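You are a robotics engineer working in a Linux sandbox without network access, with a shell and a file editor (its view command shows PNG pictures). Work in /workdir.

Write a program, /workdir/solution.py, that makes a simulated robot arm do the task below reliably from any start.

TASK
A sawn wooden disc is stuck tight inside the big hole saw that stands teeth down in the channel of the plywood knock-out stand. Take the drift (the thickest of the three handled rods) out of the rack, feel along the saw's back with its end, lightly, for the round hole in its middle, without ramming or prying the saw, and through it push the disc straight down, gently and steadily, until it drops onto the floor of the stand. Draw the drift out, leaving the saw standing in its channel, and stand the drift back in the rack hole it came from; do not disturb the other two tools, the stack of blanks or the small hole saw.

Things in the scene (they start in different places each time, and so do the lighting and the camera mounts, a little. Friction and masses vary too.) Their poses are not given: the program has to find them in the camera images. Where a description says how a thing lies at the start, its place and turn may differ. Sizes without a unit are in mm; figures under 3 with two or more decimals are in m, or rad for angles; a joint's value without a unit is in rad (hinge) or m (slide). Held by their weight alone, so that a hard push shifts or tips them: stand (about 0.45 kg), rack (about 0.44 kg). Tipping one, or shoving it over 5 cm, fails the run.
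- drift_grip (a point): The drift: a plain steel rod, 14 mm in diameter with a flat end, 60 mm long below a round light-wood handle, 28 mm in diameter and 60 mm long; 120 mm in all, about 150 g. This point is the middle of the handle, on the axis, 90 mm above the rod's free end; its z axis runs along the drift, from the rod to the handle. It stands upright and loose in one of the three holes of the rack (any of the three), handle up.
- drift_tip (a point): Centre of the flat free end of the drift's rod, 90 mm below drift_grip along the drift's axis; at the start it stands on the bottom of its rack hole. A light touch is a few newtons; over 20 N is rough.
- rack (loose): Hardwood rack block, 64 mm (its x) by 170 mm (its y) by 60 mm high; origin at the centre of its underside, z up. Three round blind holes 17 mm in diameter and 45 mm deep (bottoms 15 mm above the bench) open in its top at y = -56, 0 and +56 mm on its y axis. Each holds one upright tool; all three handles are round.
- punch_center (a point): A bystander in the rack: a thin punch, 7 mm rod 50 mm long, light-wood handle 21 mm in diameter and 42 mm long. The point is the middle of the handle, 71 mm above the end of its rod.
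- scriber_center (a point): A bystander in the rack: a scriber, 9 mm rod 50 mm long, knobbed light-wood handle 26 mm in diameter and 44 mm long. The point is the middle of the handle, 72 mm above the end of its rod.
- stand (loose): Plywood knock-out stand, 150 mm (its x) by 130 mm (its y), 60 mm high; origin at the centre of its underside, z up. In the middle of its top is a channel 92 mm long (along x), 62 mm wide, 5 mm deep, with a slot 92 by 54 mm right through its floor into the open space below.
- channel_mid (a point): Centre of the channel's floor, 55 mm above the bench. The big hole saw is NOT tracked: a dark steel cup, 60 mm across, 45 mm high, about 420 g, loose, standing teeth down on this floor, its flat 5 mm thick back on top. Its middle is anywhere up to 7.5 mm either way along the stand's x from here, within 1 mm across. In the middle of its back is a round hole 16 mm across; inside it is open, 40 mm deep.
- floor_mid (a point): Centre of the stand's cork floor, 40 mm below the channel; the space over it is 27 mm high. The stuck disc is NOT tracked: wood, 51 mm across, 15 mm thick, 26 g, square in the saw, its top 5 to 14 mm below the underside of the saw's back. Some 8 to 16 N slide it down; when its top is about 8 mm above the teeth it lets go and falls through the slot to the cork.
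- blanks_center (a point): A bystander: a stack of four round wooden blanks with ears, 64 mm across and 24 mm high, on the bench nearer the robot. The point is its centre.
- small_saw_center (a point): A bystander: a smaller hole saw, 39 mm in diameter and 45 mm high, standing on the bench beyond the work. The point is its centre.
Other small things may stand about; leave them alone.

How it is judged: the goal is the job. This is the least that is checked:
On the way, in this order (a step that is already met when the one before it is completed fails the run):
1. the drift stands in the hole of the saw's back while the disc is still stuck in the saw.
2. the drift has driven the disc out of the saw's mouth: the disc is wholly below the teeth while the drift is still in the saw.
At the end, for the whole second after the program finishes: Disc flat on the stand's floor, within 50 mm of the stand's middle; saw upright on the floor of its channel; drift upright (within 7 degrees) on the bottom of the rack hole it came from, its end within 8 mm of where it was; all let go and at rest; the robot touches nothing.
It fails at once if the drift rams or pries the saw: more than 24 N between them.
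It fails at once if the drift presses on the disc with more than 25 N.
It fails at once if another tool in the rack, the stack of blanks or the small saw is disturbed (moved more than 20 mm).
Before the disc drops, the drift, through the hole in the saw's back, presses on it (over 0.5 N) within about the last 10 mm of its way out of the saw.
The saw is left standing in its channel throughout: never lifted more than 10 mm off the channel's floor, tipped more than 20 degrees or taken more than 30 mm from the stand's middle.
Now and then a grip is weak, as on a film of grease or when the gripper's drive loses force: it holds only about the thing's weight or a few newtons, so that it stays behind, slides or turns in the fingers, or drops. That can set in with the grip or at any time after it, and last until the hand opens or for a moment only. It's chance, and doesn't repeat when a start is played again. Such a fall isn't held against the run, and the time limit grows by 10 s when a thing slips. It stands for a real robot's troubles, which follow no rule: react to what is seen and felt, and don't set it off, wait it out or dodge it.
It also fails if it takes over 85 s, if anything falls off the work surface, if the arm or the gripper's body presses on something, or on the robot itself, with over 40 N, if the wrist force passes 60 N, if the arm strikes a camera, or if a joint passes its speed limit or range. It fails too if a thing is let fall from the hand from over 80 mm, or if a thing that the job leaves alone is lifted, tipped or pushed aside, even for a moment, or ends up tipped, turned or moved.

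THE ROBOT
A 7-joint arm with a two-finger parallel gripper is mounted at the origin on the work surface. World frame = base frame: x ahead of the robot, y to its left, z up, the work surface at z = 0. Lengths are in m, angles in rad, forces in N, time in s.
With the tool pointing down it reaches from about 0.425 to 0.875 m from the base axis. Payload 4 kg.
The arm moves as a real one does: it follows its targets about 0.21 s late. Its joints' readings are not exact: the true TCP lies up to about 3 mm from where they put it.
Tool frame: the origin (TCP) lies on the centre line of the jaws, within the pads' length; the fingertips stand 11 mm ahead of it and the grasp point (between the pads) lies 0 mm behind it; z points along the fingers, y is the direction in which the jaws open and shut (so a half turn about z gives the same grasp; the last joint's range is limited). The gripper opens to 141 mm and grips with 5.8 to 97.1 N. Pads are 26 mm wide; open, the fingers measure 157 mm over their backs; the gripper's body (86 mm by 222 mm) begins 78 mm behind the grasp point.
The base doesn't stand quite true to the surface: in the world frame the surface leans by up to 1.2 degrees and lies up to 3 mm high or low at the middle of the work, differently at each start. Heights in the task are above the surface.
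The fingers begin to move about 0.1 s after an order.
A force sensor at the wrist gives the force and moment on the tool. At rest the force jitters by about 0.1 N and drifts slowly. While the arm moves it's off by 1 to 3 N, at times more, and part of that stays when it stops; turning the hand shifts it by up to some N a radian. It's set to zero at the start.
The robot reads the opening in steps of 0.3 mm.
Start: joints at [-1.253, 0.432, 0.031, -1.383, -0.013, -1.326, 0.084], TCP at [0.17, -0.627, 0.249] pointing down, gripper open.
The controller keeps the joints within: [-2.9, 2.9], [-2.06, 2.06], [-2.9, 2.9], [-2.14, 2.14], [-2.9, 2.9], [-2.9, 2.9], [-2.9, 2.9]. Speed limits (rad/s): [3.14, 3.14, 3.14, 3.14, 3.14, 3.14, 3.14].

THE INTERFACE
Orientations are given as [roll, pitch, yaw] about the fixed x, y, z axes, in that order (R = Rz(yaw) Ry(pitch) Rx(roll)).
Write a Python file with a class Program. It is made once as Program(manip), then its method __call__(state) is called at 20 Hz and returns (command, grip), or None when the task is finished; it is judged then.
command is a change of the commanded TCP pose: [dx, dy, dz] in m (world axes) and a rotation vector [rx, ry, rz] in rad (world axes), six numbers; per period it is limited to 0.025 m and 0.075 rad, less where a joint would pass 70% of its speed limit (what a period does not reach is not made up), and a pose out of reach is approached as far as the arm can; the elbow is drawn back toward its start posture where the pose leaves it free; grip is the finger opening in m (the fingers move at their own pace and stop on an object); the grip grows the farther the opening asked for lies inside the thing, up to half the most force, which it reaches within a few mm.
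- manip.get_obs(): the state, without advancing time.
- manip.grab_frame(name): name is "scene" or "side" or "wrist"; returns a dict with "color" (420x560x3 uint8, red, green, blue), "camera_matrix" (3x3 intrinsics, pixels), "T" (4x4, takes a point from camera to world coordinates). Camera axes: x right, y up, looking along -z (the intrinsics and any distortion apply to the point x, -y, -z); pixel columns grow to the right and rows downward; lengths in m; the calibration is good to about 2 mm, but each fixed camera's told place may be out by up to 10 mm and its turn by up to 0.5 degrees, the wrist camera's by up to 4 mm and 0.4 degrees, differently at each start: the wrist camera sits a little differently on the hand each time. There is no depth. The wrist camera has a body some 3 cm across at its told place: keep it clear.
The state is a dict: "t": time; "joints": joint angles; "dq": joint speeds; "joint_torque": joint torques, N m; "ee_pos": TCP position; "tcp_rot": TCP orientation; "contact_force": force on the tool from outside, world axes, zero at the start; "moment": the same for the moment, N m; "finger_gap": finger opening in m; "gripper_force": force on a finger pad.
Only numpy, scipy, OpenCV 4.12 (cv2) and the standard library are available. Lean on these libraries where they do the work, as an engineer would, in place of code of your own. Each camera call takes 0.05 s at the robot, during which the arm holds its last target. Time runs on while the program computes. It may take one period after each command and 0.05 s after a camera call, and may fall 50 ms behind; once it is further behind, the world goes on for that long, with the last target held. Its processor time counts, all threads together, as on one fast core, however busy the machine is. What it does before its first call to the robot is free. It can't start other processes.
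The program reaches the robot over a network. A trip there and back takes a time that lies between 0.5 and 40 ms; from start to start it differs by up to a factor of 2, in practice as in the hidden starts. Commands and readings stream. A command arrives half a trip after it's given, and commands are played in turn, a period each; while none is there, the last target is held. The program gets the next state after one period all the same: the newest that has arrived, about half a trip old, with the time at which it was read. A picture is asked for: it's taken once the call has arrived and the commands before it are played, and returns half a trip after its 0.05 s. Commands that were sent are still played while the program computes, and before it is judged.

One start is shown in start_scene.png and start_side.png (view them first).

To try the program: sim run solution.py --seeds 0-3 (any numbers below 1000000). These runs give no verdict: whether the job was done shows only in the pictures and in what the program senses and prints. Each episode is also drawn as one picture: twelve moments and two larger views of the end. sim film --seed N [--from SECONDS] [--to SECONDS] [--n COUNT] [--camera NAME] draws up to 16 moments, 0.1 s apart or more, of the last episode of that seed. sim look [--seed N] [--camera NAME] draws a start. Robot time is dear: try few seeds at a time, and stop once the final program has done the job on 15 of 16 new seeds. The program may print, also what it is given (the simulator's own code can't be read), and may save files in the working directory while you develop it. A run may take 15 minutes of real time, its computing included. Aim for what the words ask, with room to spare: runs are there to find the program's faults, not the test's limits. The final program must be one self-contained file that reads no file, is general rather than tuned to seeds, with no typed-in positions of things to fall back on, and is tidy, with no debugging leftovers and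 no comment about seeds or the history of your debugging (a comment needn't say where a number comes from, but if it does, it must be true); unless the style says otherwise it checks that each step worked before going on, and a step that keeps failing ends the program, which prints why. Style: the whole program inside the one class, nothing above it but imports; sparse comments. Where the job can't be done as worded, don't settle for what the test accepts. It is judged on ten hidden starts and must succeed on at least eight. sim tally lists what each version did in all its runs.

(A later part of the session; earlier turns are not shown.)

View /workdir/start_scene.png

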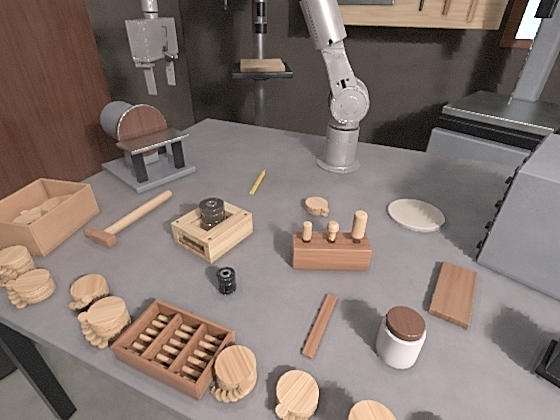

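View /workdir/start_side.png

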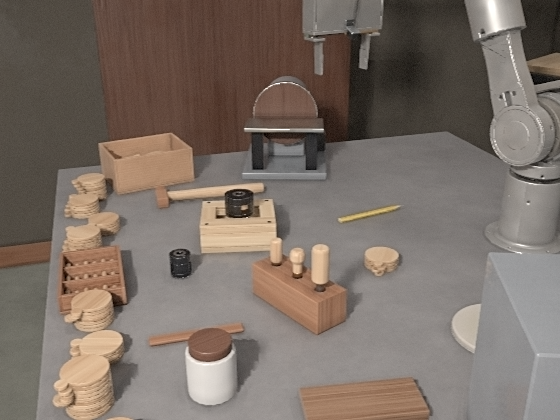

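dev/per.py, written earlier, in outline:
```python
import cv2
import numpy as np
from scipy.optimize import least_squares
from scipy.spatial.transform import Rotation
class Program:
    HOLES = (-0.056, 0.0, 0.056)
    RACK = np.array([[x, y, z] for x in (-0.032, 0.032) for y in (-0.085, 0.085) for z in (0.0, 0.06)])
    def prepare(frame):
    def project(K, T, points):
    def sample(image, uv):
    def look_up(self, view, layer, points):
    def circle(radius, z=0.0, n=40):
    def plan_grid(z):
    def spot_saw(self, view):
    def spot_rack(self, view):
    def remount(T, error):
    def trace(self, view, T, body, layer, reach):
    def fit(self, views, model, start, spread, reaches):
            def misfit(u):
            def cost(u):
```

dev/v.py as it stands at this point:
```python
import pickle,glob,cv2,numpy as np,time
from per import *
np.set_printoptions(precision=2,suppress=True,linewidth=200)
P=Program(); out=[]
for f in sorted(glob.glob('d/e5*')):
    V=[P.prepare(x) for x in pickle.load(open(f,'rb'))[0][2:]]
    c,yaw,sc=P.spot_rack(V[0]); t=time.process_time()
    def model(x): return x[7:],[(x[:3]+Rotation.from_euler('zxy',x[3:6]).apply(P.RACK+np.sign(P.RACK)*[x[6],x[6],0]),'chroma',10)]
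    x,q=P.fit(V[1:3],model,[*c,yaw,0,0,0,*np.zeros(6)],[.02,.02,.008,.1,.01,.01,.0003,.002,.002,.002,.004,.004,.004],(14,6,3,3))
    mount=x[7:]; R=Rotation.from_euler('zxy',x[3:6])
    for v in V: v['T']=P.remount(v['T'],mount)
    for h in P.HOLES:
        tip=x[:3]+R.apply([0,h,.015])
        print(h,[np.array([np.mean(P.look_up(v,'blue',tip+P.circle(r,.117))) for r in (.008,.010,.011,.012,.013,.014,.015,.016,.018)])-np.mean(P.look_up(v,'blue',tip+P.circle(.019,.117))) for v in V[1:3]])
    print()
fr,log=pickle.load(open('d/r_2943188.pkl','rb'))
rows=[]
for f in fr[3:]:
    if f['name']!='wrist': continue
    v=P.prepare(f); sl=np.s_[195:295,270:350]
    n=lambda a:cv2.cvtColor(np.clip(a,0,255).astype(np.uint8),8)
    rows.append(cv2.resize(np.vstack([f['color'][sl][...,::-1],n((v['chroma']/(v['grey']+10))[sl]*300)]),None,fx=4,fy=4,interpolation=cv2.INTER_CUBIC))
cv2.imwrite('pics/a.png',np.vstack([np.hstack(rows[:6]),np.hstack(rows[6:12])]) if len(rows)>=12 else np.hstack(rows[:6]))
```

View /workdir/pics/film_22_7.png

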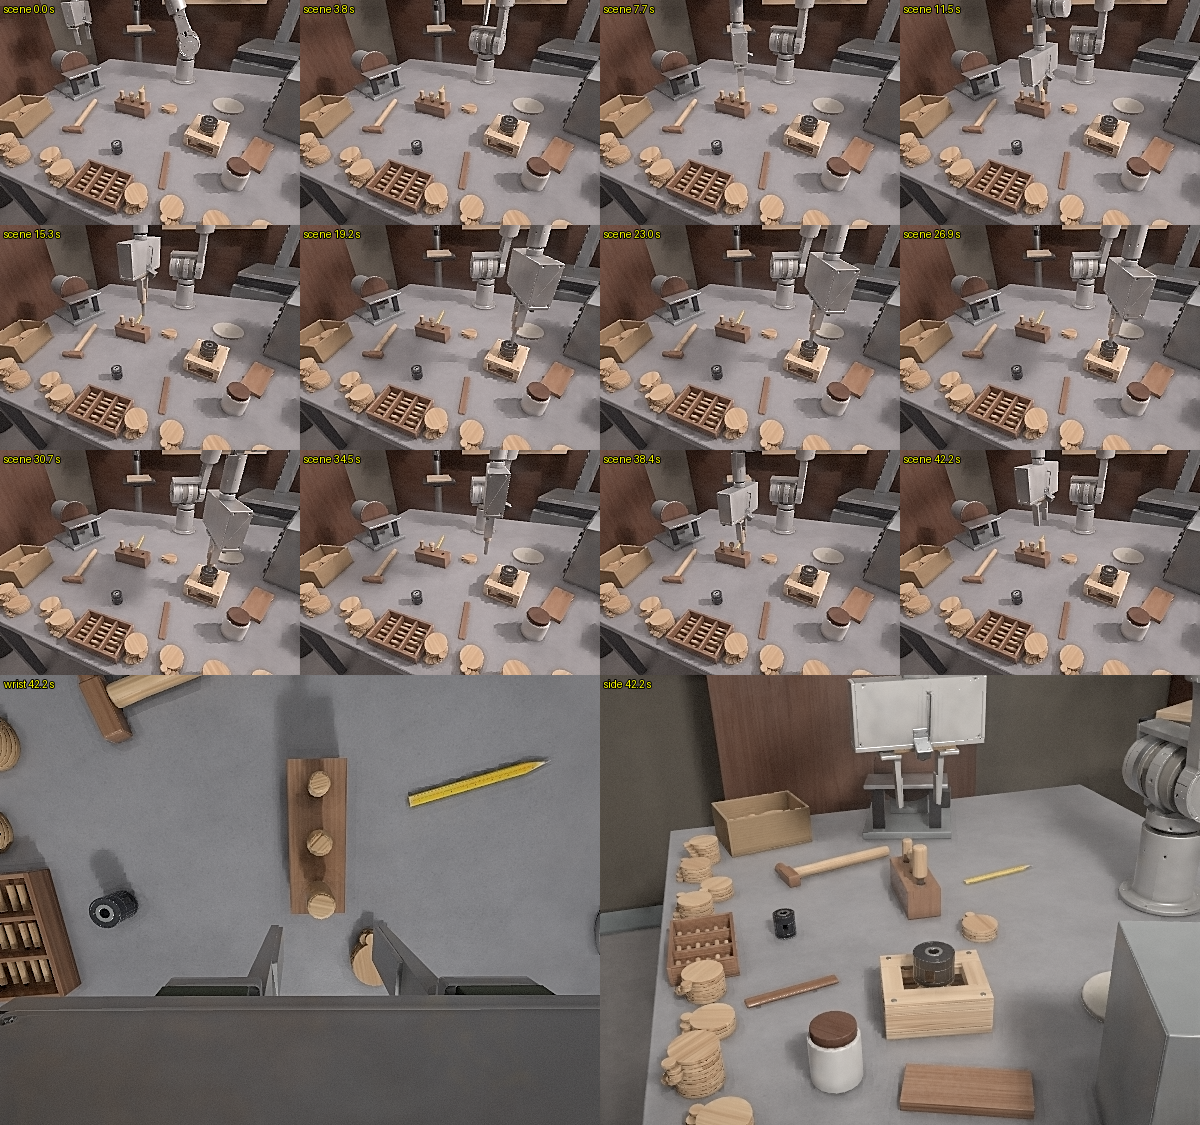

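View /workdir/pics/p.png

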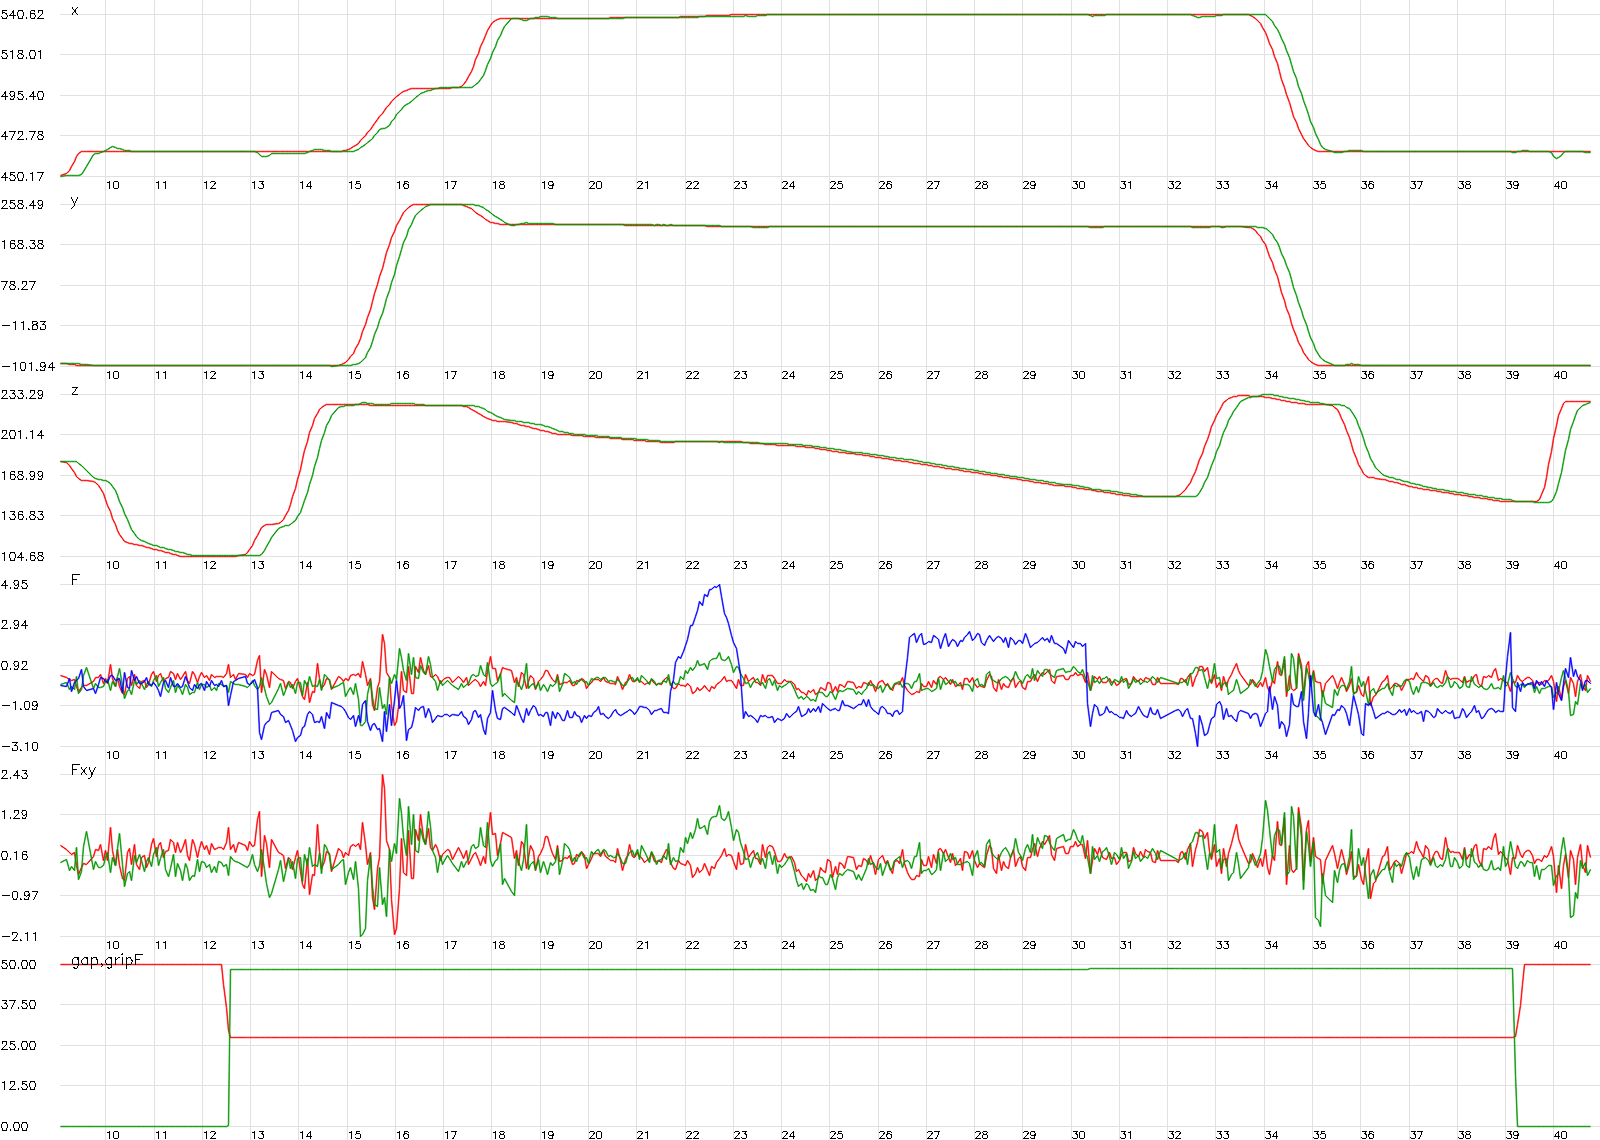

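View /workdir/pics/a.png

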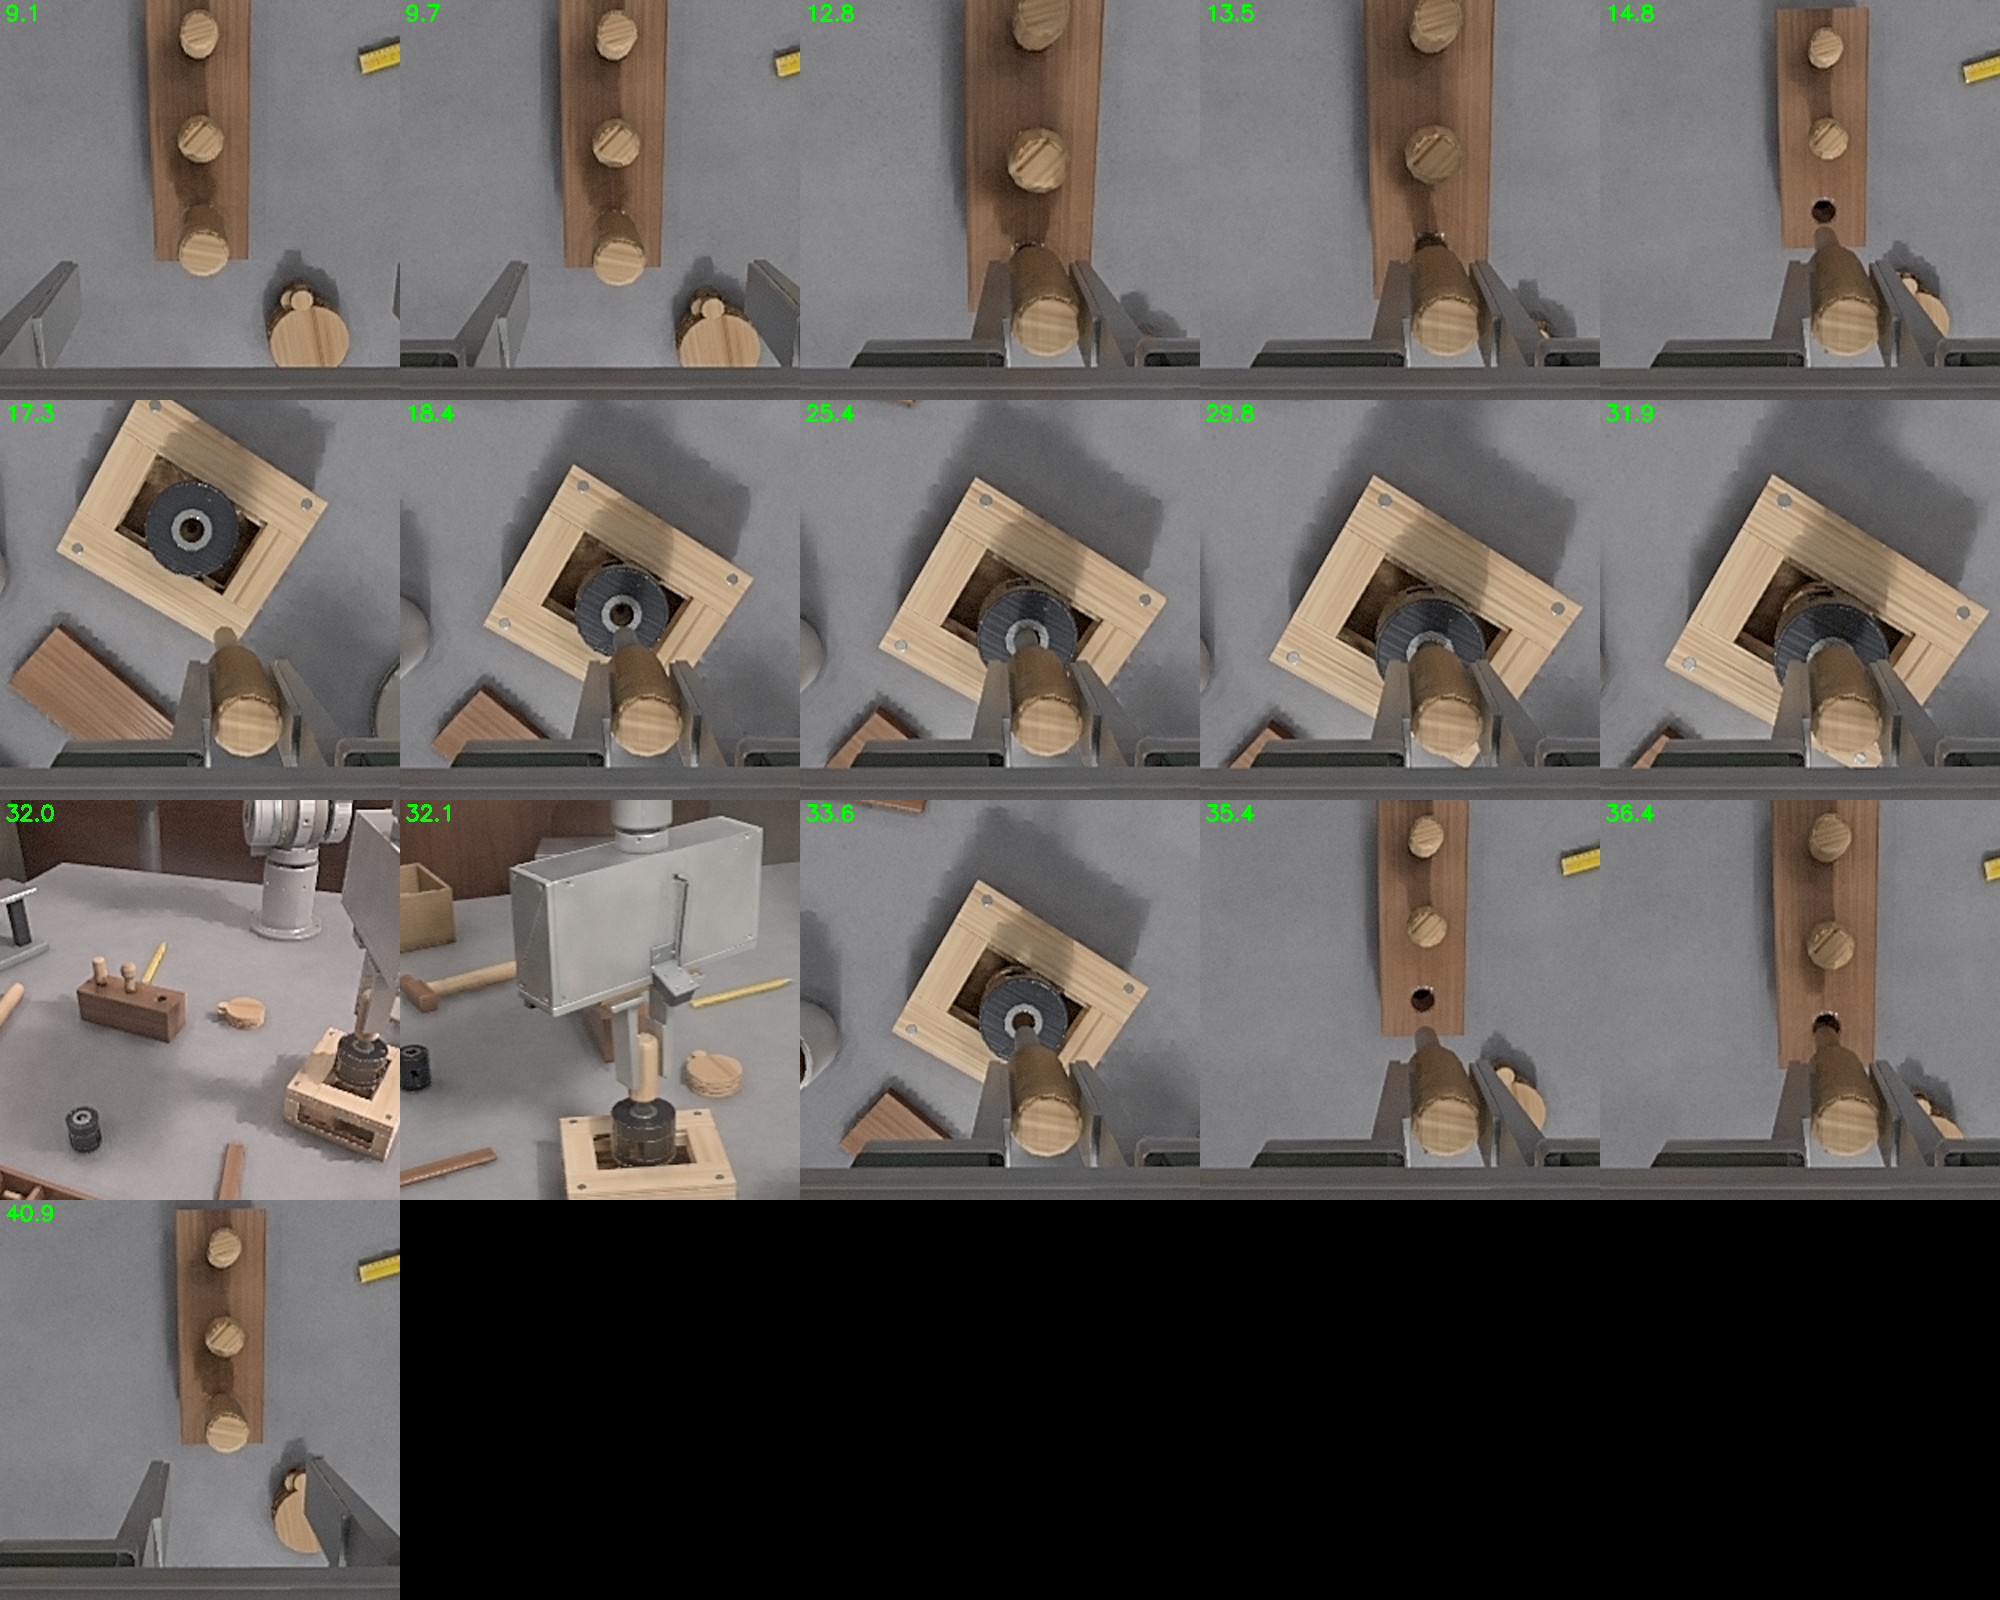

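```bash
cd /workdir; cat > dev/v.py <<'E'
import pickle,glob,cv2,numpy as np,time
from per import *
np.set_printoptions(precision=1,suppress=True,linewidth=220)
P=Program()
for n in (72551,43827,1051,50410):
    fr,log=pickle.load(open('d/r_%d.pkl'%n,'rb'))
    i0=[i for i,f in enumerate(fr) if 'mount' in f][0]; mount,tip,home=(fr[i0][k] for k in ('mount','tip','home'))
    V=[dict(P.prepare(f),T=P.remount(f['T'],mount)) for f in fr if f['name']=='wrist']
    c,yaw,_=P.spot_rack(V[0])
    def model(x): return np.zeros(6),[(x[:3]+Rotation.from_euler('zxy',x[3:6]).apply(P.RACK),'chroma',10)]
    x,q=P.fit(V[1:3],model,[*c,yaw,0,0],[.02,.02,.008,.1,.01,.01],(14,6,3,3)); print(n,x*1e3,q)
    for v in V[3:7]+V[-3:]:
        y,q=P.fit([v],model,x,[.003,.003,.003,.02,.0001,.0001],(3,2))
        mouth=home+Rotation.from_euler('zxy',x[3:6]).apply([0,0,.045])
        h,q2=P.fit([dict(v,dark=-v['blue'])],lambda h:(np.zeros(6),[(h+P.circle(.0085),'dark',.2)]),mouth,[.003,.003,.0001],(3,2))
        print('  rack %.1f'%v['st']['t'],(y-x)*1e3,round(q,2),(h-mouth)*1e3,round(q2,2))
    st=V[i0]['st']; Tt=np.eye(4); Tt[:3,:3]=Rotation.from_euler('xyz',st['tcp_rot']).as_matrix(); Tt[:3,3]=st['ee_pos']
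    C=np.linalg.inv(Tt)@V[i0]['T']; K=V[0]['camera_matrix']; print(C[:3,3]*1e3)
    for v in V[i0:-1]:
        L=np.log(v['rgb']+10); row=[]
        for r,h,a0,w in ((.007,0,0,70),(.014,.062,0,60),(.0115,.12,0,70),(.014,.1175,180,70),(.007,0,90,10),(.007,0,-90,10)):
            a=np.radians(np.linspace(-w,w,15)+a0-14); hh=h+(np.linspace(0,.02,15) if w==10 else 0*a)
            if w==10: a=a*0+np.radians(a0-14)
            f=lambda r:P.project(K,C,tip+np.c_[r*np.cos(a),r*np.sin(a),-hh])
            u=f(r); nn=f(r+.001)-u; nn/=np.linalg.norm(nn,axis=1)[:,None]
            o=np.arange(-4,4.01,.25)
            g=np.linalg.norm(P.sample(L,u+(o[:,None,None]+.7)*nn)-P.sample(L,u+(o[:,None,None]-.7)*nn),axis=2); g=(g/(g+.2)).mean(1)
            row.append('%5.2f(%.2f)'%(o[g.argmax()],g.max()))
        print('  %.1f'%v['st']['t'],*row)
E
python3 dev/v.py
```

```text
72551 [ 615.8  185.2    3.3 -301.5   -3.2    5.5] 0.9285714285714286
  rack 9.7 [ 0.2  0.2 -1.   0.2 -0.   0. ] 0.92 [ 0.1  3.1 -0. ] 0.2
  rack 12.8 [ 0.4  0.7 -0.9  0.   0.   0. ] 0.82 [ 1.1  2.  -0. ] 0.23
  rack 13.5 [ 0.3  0.5 -0.7 -1.3 -0.   0. ] 0.84 [-0.7  1.4  0. ] 0.45
  rack 14.8 [ 0.1  0.  -1.1 -1.  -0.   0. ] 0.96 [-0.6  0.7 -0. ] 0.67
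  rack 33.9 [-0.1  0.1 -0.9 -0.7 -0.   0. ] 0.97 [-0.9  0.6 -0. ] 0.71
  rack 34.9 [ 0.2  0.4 -0.9  0.2  0.   0. ] 0.9 [-0.6  0.6  0. ] 0.56
  rack 42.9 [ 0.1  0.1 -0.6 -0.5 -0.   0. ] 0.94 [-1.7  2.8 -0. ] 0.21
[  81.9  -20.  -184.8]
  12.8 -2.00(0.34)  0.50(0.71)  2.00(0.44) -4.00(0.76)  4.00(0.48)  0.50(0.75)
  13.5 -4.00(0.64)  0.50(0.67)  3.00(0.44) -4.00(0.75) -0.25(0.82)  2.50(0.85)
  14.8  0.50(0.51)  0.25(0.59)  2.00(0.42) -4.00(0.75)  0.75(0.74) -2.25(0.46)
  17.0  0.25(0.53)  0.25(0.68)  3.00(0.45) -4.00(0.75)  1.25(0.38) -0.50(0.73)
  18.0  0.25(0.66)  0.75(0.66)  3.00(0.45) -4.00(0.74)  0.75(0.81) -0.50(0.83)
  24.4  4.00(0.74)  0.75(0.72)  3.75(0.45) -4.00(0.74)  2.25(0.91)  4.00(0.79)
  28.8 -3.00(0.78)  0.75(0.68)  3.50(0.47) -4.00(0.65)  0.00(0.51)  3.50(0.68)
  30.9 -2.75(0.43)  0.50(0.61)  3.00(0.47) -4.00(0.62)  1.50(0.56)  2.00(0.69)
  32.5  0.25(0.74)  1.00(0.70)  3.00(0.44) -4.00(0.76)  0.75(0.70) -0.75(0.85)
  33.9  0.25(0.43)  0.50(0.59)  3.50(0.41) -4.00(0.75) -1.50(0.55) -2.50(0.51)
  34.9  0.50(0.82)  0.25(0.61)  2.25(0.46) -4.00(0.75)  0.75(0.71)  4.00(0.68)
43827 [ 460.2 -156.9   -2.   -68.7    6.6   -8.6] 0.9357142857142857
  rack 9.7 [ 0.1 -0.2  0.3  0.2  0.  -0. ] 0.93 [1.6 2.4 0. ] 0.2
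  rack 12.8 [ 0.4 -0.4  0.   0.3  0.  -0. ] 0.84 [ 0.7 -1.3  0. ] 0.29
  rack 13.5 [-1.2 -0.2 -0.1 21.9  0.  -0. ] 0.84 [-2.1 -0.5  0. ] 0.41
  rack 14.8 [-1.8 -0.1  0.  22.1  0.  -0. ] 0.95 [-2.8  0.6  0. ] 1.0
  rack 35.4 [-1.7 -0.   0.1 21.8  0.  -0. ] 0.96 [-2.6  0.6  0. ] 1.0
  rack 36.4 [-1.5 -0.2 -0.4 22.   0.  -0. ] 0.89 [-2.5  0.3  0. ] 0.67
  rack 40.9 [-1.8 -0.   0.1 20.7  0.  -0. ] 0.94 [3.4 1.3 0. ] 0.25
[  82.3  -18.5 -185.2]
  12.8 -4.00(0.40)  0.25(0.63)  2.25(0.66)  4.00(0.45)  2.00(0.56) -0.25(0.76)
  13.5 -3.75(0.61)  0.50(0.63)  2.25(0.65)  4.00(0.45)  3.00(0.79) -1.00(0.84)
  14.8 -0.25(0.69) -0.25(0.56)  2.00(0.68)  4.00(0.45)  0.25(0.71) -0.50(0.65)
  17.3 -0.25(0.78)  0.25(0.57)  2.25(0.68) -4.00(0.61) -0.25(0.60) -0.75(0.68)
  18.4  0.00(0.71)  1.25(0.46)  2.25(0.67) -2.75(0.53)  0.75(0.62)  0.25(0.66)
  25.4  4.00(0.72)  0.25(0.48)  2.25(0.68) -2.75(0.48)  1.75(0.92) -0.25(0.78)
  29.8 -3.25(0.72)  0.50(0.64)  2.25(0.69)  4.00(0.54) -3.00(0.60) -2.25(0.73)
  31.9  0.75(0.57)  3.75(0.57)  2.00(0.63)  4.00(0.42)  4.00(0.63)  1.75(0.60)
  33.6  0.00(0.78)  1.50(0.48)  2.00(0.65) -3.25(0.54)  1.25(0.66) -0.25(0.70)
  35.4 -0.25(0.64)  0.25(0.53)  2.00(0.68)  4.00(0.47)  0.50(0.78) -1.00(0.75)
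  36.4  0.50(0.76) -0.25(0.46)  2.00(0.64)  3.50(0.45)  0.75(0.54) -1.00(0.67)
1051 [564.4  48.4  -0.9 -70.   -1.7   4.7] 0.9964285714285714
  rack 9.6 [ 0.8  0.6 -1.   0.2 -0.   0. ] 0.86 [0. 0. 0.] 0.0
  rack 12.7 [ 0.6  0.3 -0.2  0.9 -0.   0. ] 0.57 [-2.8  0.9 -0. ] 0.13
  rack 13.4 [ 0.7  0.3 -0.4 -0.5 -0.   0. ] 0.6 [ 0.5 -0.1 -0. ] 0.38
  rack 14.6 [ 1.  -0.3 -0.5 -4.  -0.   0. ] 0.76 [ 1.2 -0.3  0. ] 1.0
  rack 34.7 [ 1.2  0.  -0.6  0.7 -0.   0. ] 0.73 [ 1.3 -0.1  0. ] 0.96
  rack 35.7 [ 0.8  0.  -1.  -1.7  0.   0. ] 0.66 [ 0.5 -0.1  0. ] 0.5
  rack 43.7 [ 1.1  0.  -1.4  1.6  0.   0. ] 0.86 [ 0.1 -1.3  0. ] 0.04
[  82.7  -19.1 -185.1]
  12.7 -1.00(0.34) -0.25(0.75)  0.50(0.37) -2.50(0.67) -1.25(0.52)  3.00(0.48)
  13.4 -3.75(0.63)  0.00(0.85)  4.00(0.34) -2.50(0.55)  0.50(0.75) -0.75(0.67)
  14.6 -0.50(0.36)  0.00(0.80)  0.75(0.39) -3.75(0.58)  1.00(0.51) -1.50(0.41)
  17.0 -1.00(0.41)  0.00(0.77)  3.75(0.40) -3.00(0.67)  1.25(0.40) -0.75(0.48)
  18.0 -0.50(0.62)  0.00(0.81)  0.75(0.43) -2.75(0.60)  0.50(0.69) -1.00(0.76)
  25.1 -0.50(0.76)  0.00(0.72)  2.50(0.39) -4.00(0.55)  1.75(0.86)  0.00(0.79)
  29.5 -2.75(0.75) -0.25(0.65)  3.75(0.41) -4.00(0.58) -3.25(0.53)  3.25(0.62)
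  31.5 -4.00(0.51)  1.50(0.63)  3.75(0.41) -4.00(0.58)  4.00(0.63)  3.25(0.55)
  33.2  0.50(0.69)  0.00(0.85)  0.75(0.41) -3.25(0.64)  0.25(0.60) -0.50(0.73)
  34.7 -0.50(0.44)  0.00(0.82)  1.00(0.41) -4.00(0.59) -0.25(0.38)  0.25(0.38)
  35.7  0.50(0.69)  0.00(0.82)  0.75(0.40) -3.75(0.57) -1.00(0.37) -0.75(0.55)
50410 [ 589.1 -140.8   -0.3  184.5   -5.9    0.6] 0.9964285714285714
  rack 9.7 [-0.5 -0.6 -0.1  0.1 -0.   0. ] 0.94 [ 2.7 -0.1  0. ] 0.36
  rack 12.9 [-0.7  0.5  0.1 -1.2  0.  -0. ] 0.6 [-0.7  0.2  0. ] 0.23
  rack 13.6 [-0.8  0.1  0.1 -2.2  0.   0. ] 0.63 [0.9 1.2 0. ] 0.38
  rack 14.8 [-1.2 -0.1  0.7 -4.8  0.   0. ] 0.76 [-1.1  0.5  0. ] 0.92
  rack 35.3 [-1.2 -0.4 -0.  -2.1  0.   0. ] 0.79 [-1.2  0.2  0. ] 0.88
  rack 36.3 [-1.   0.1 -0.1 -3.2  0.   0. ] 0.71 [-0.4  0.5  0. ] 0.6
  rack 44.2 [-1.3 -0.1 -0.4  0.7 -0.   0. ] 0.94 [2.3 1.8 0. ] 0.33
[  81.4  -20.3 -185.2]
  12.9  0.00(0.30) -2.50(0.55) -2.00(0.55)  1.00(0.59) -3.75(0.70)  1.25(0.47)
  13.6 -4.00(0.37) -2.25(0.57) -2.50(0.53) -0.25(0.55)  0.75(0.54)  3.25(0.69)
  14.8 -1.50(0.50) -3.00(0.44) -4.00(0.51) -0.75(0.51)  4.00(0.31) -2.00(0.63)
  17.4 -1.50(0.39) -2.50(0.54) -2.75(0.53) -1.25(0.55)  0.75(0.52) -2.50(0.56)
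  18.4  0.25(0.59) -2.00(0.54) -2.75(0.52) -1.25(0.53)  1.50(0.74) -1.50(0.81)
  25.4  3.50(0.75) -2.75(0.51) -2.50(0.52)  1.00(0.52)  1.75(0.75) -0.25(0.83)
  29.8 -4.00(0.80)  0.75(0.58) -2.75(0.53)  0.75(0.54) -0.75(0.53)  3.00(0.63)
  31.9  3.25(0.39) -2.75(0.61) -2.50(0.52) -1.25(0.54) -3.25(0.54)  2.25(0.66)
  33.5 -1.00(0.72) -2.00(0.53) -2.50(0.49) -1.25(0.54)  1.25(0.76) -1.25(0.78)
  35.3 -1.75(0.57) -2.00(0.45) -2.50(0.53) -1.25(0.51)  3.75(0.38) -2.25(0.63)
  36.3  3.75(0.64) -3.00(0.36) -2.50(0.54) -1.25(0.53)  1.00(0.69) -2.25(0.59)
```

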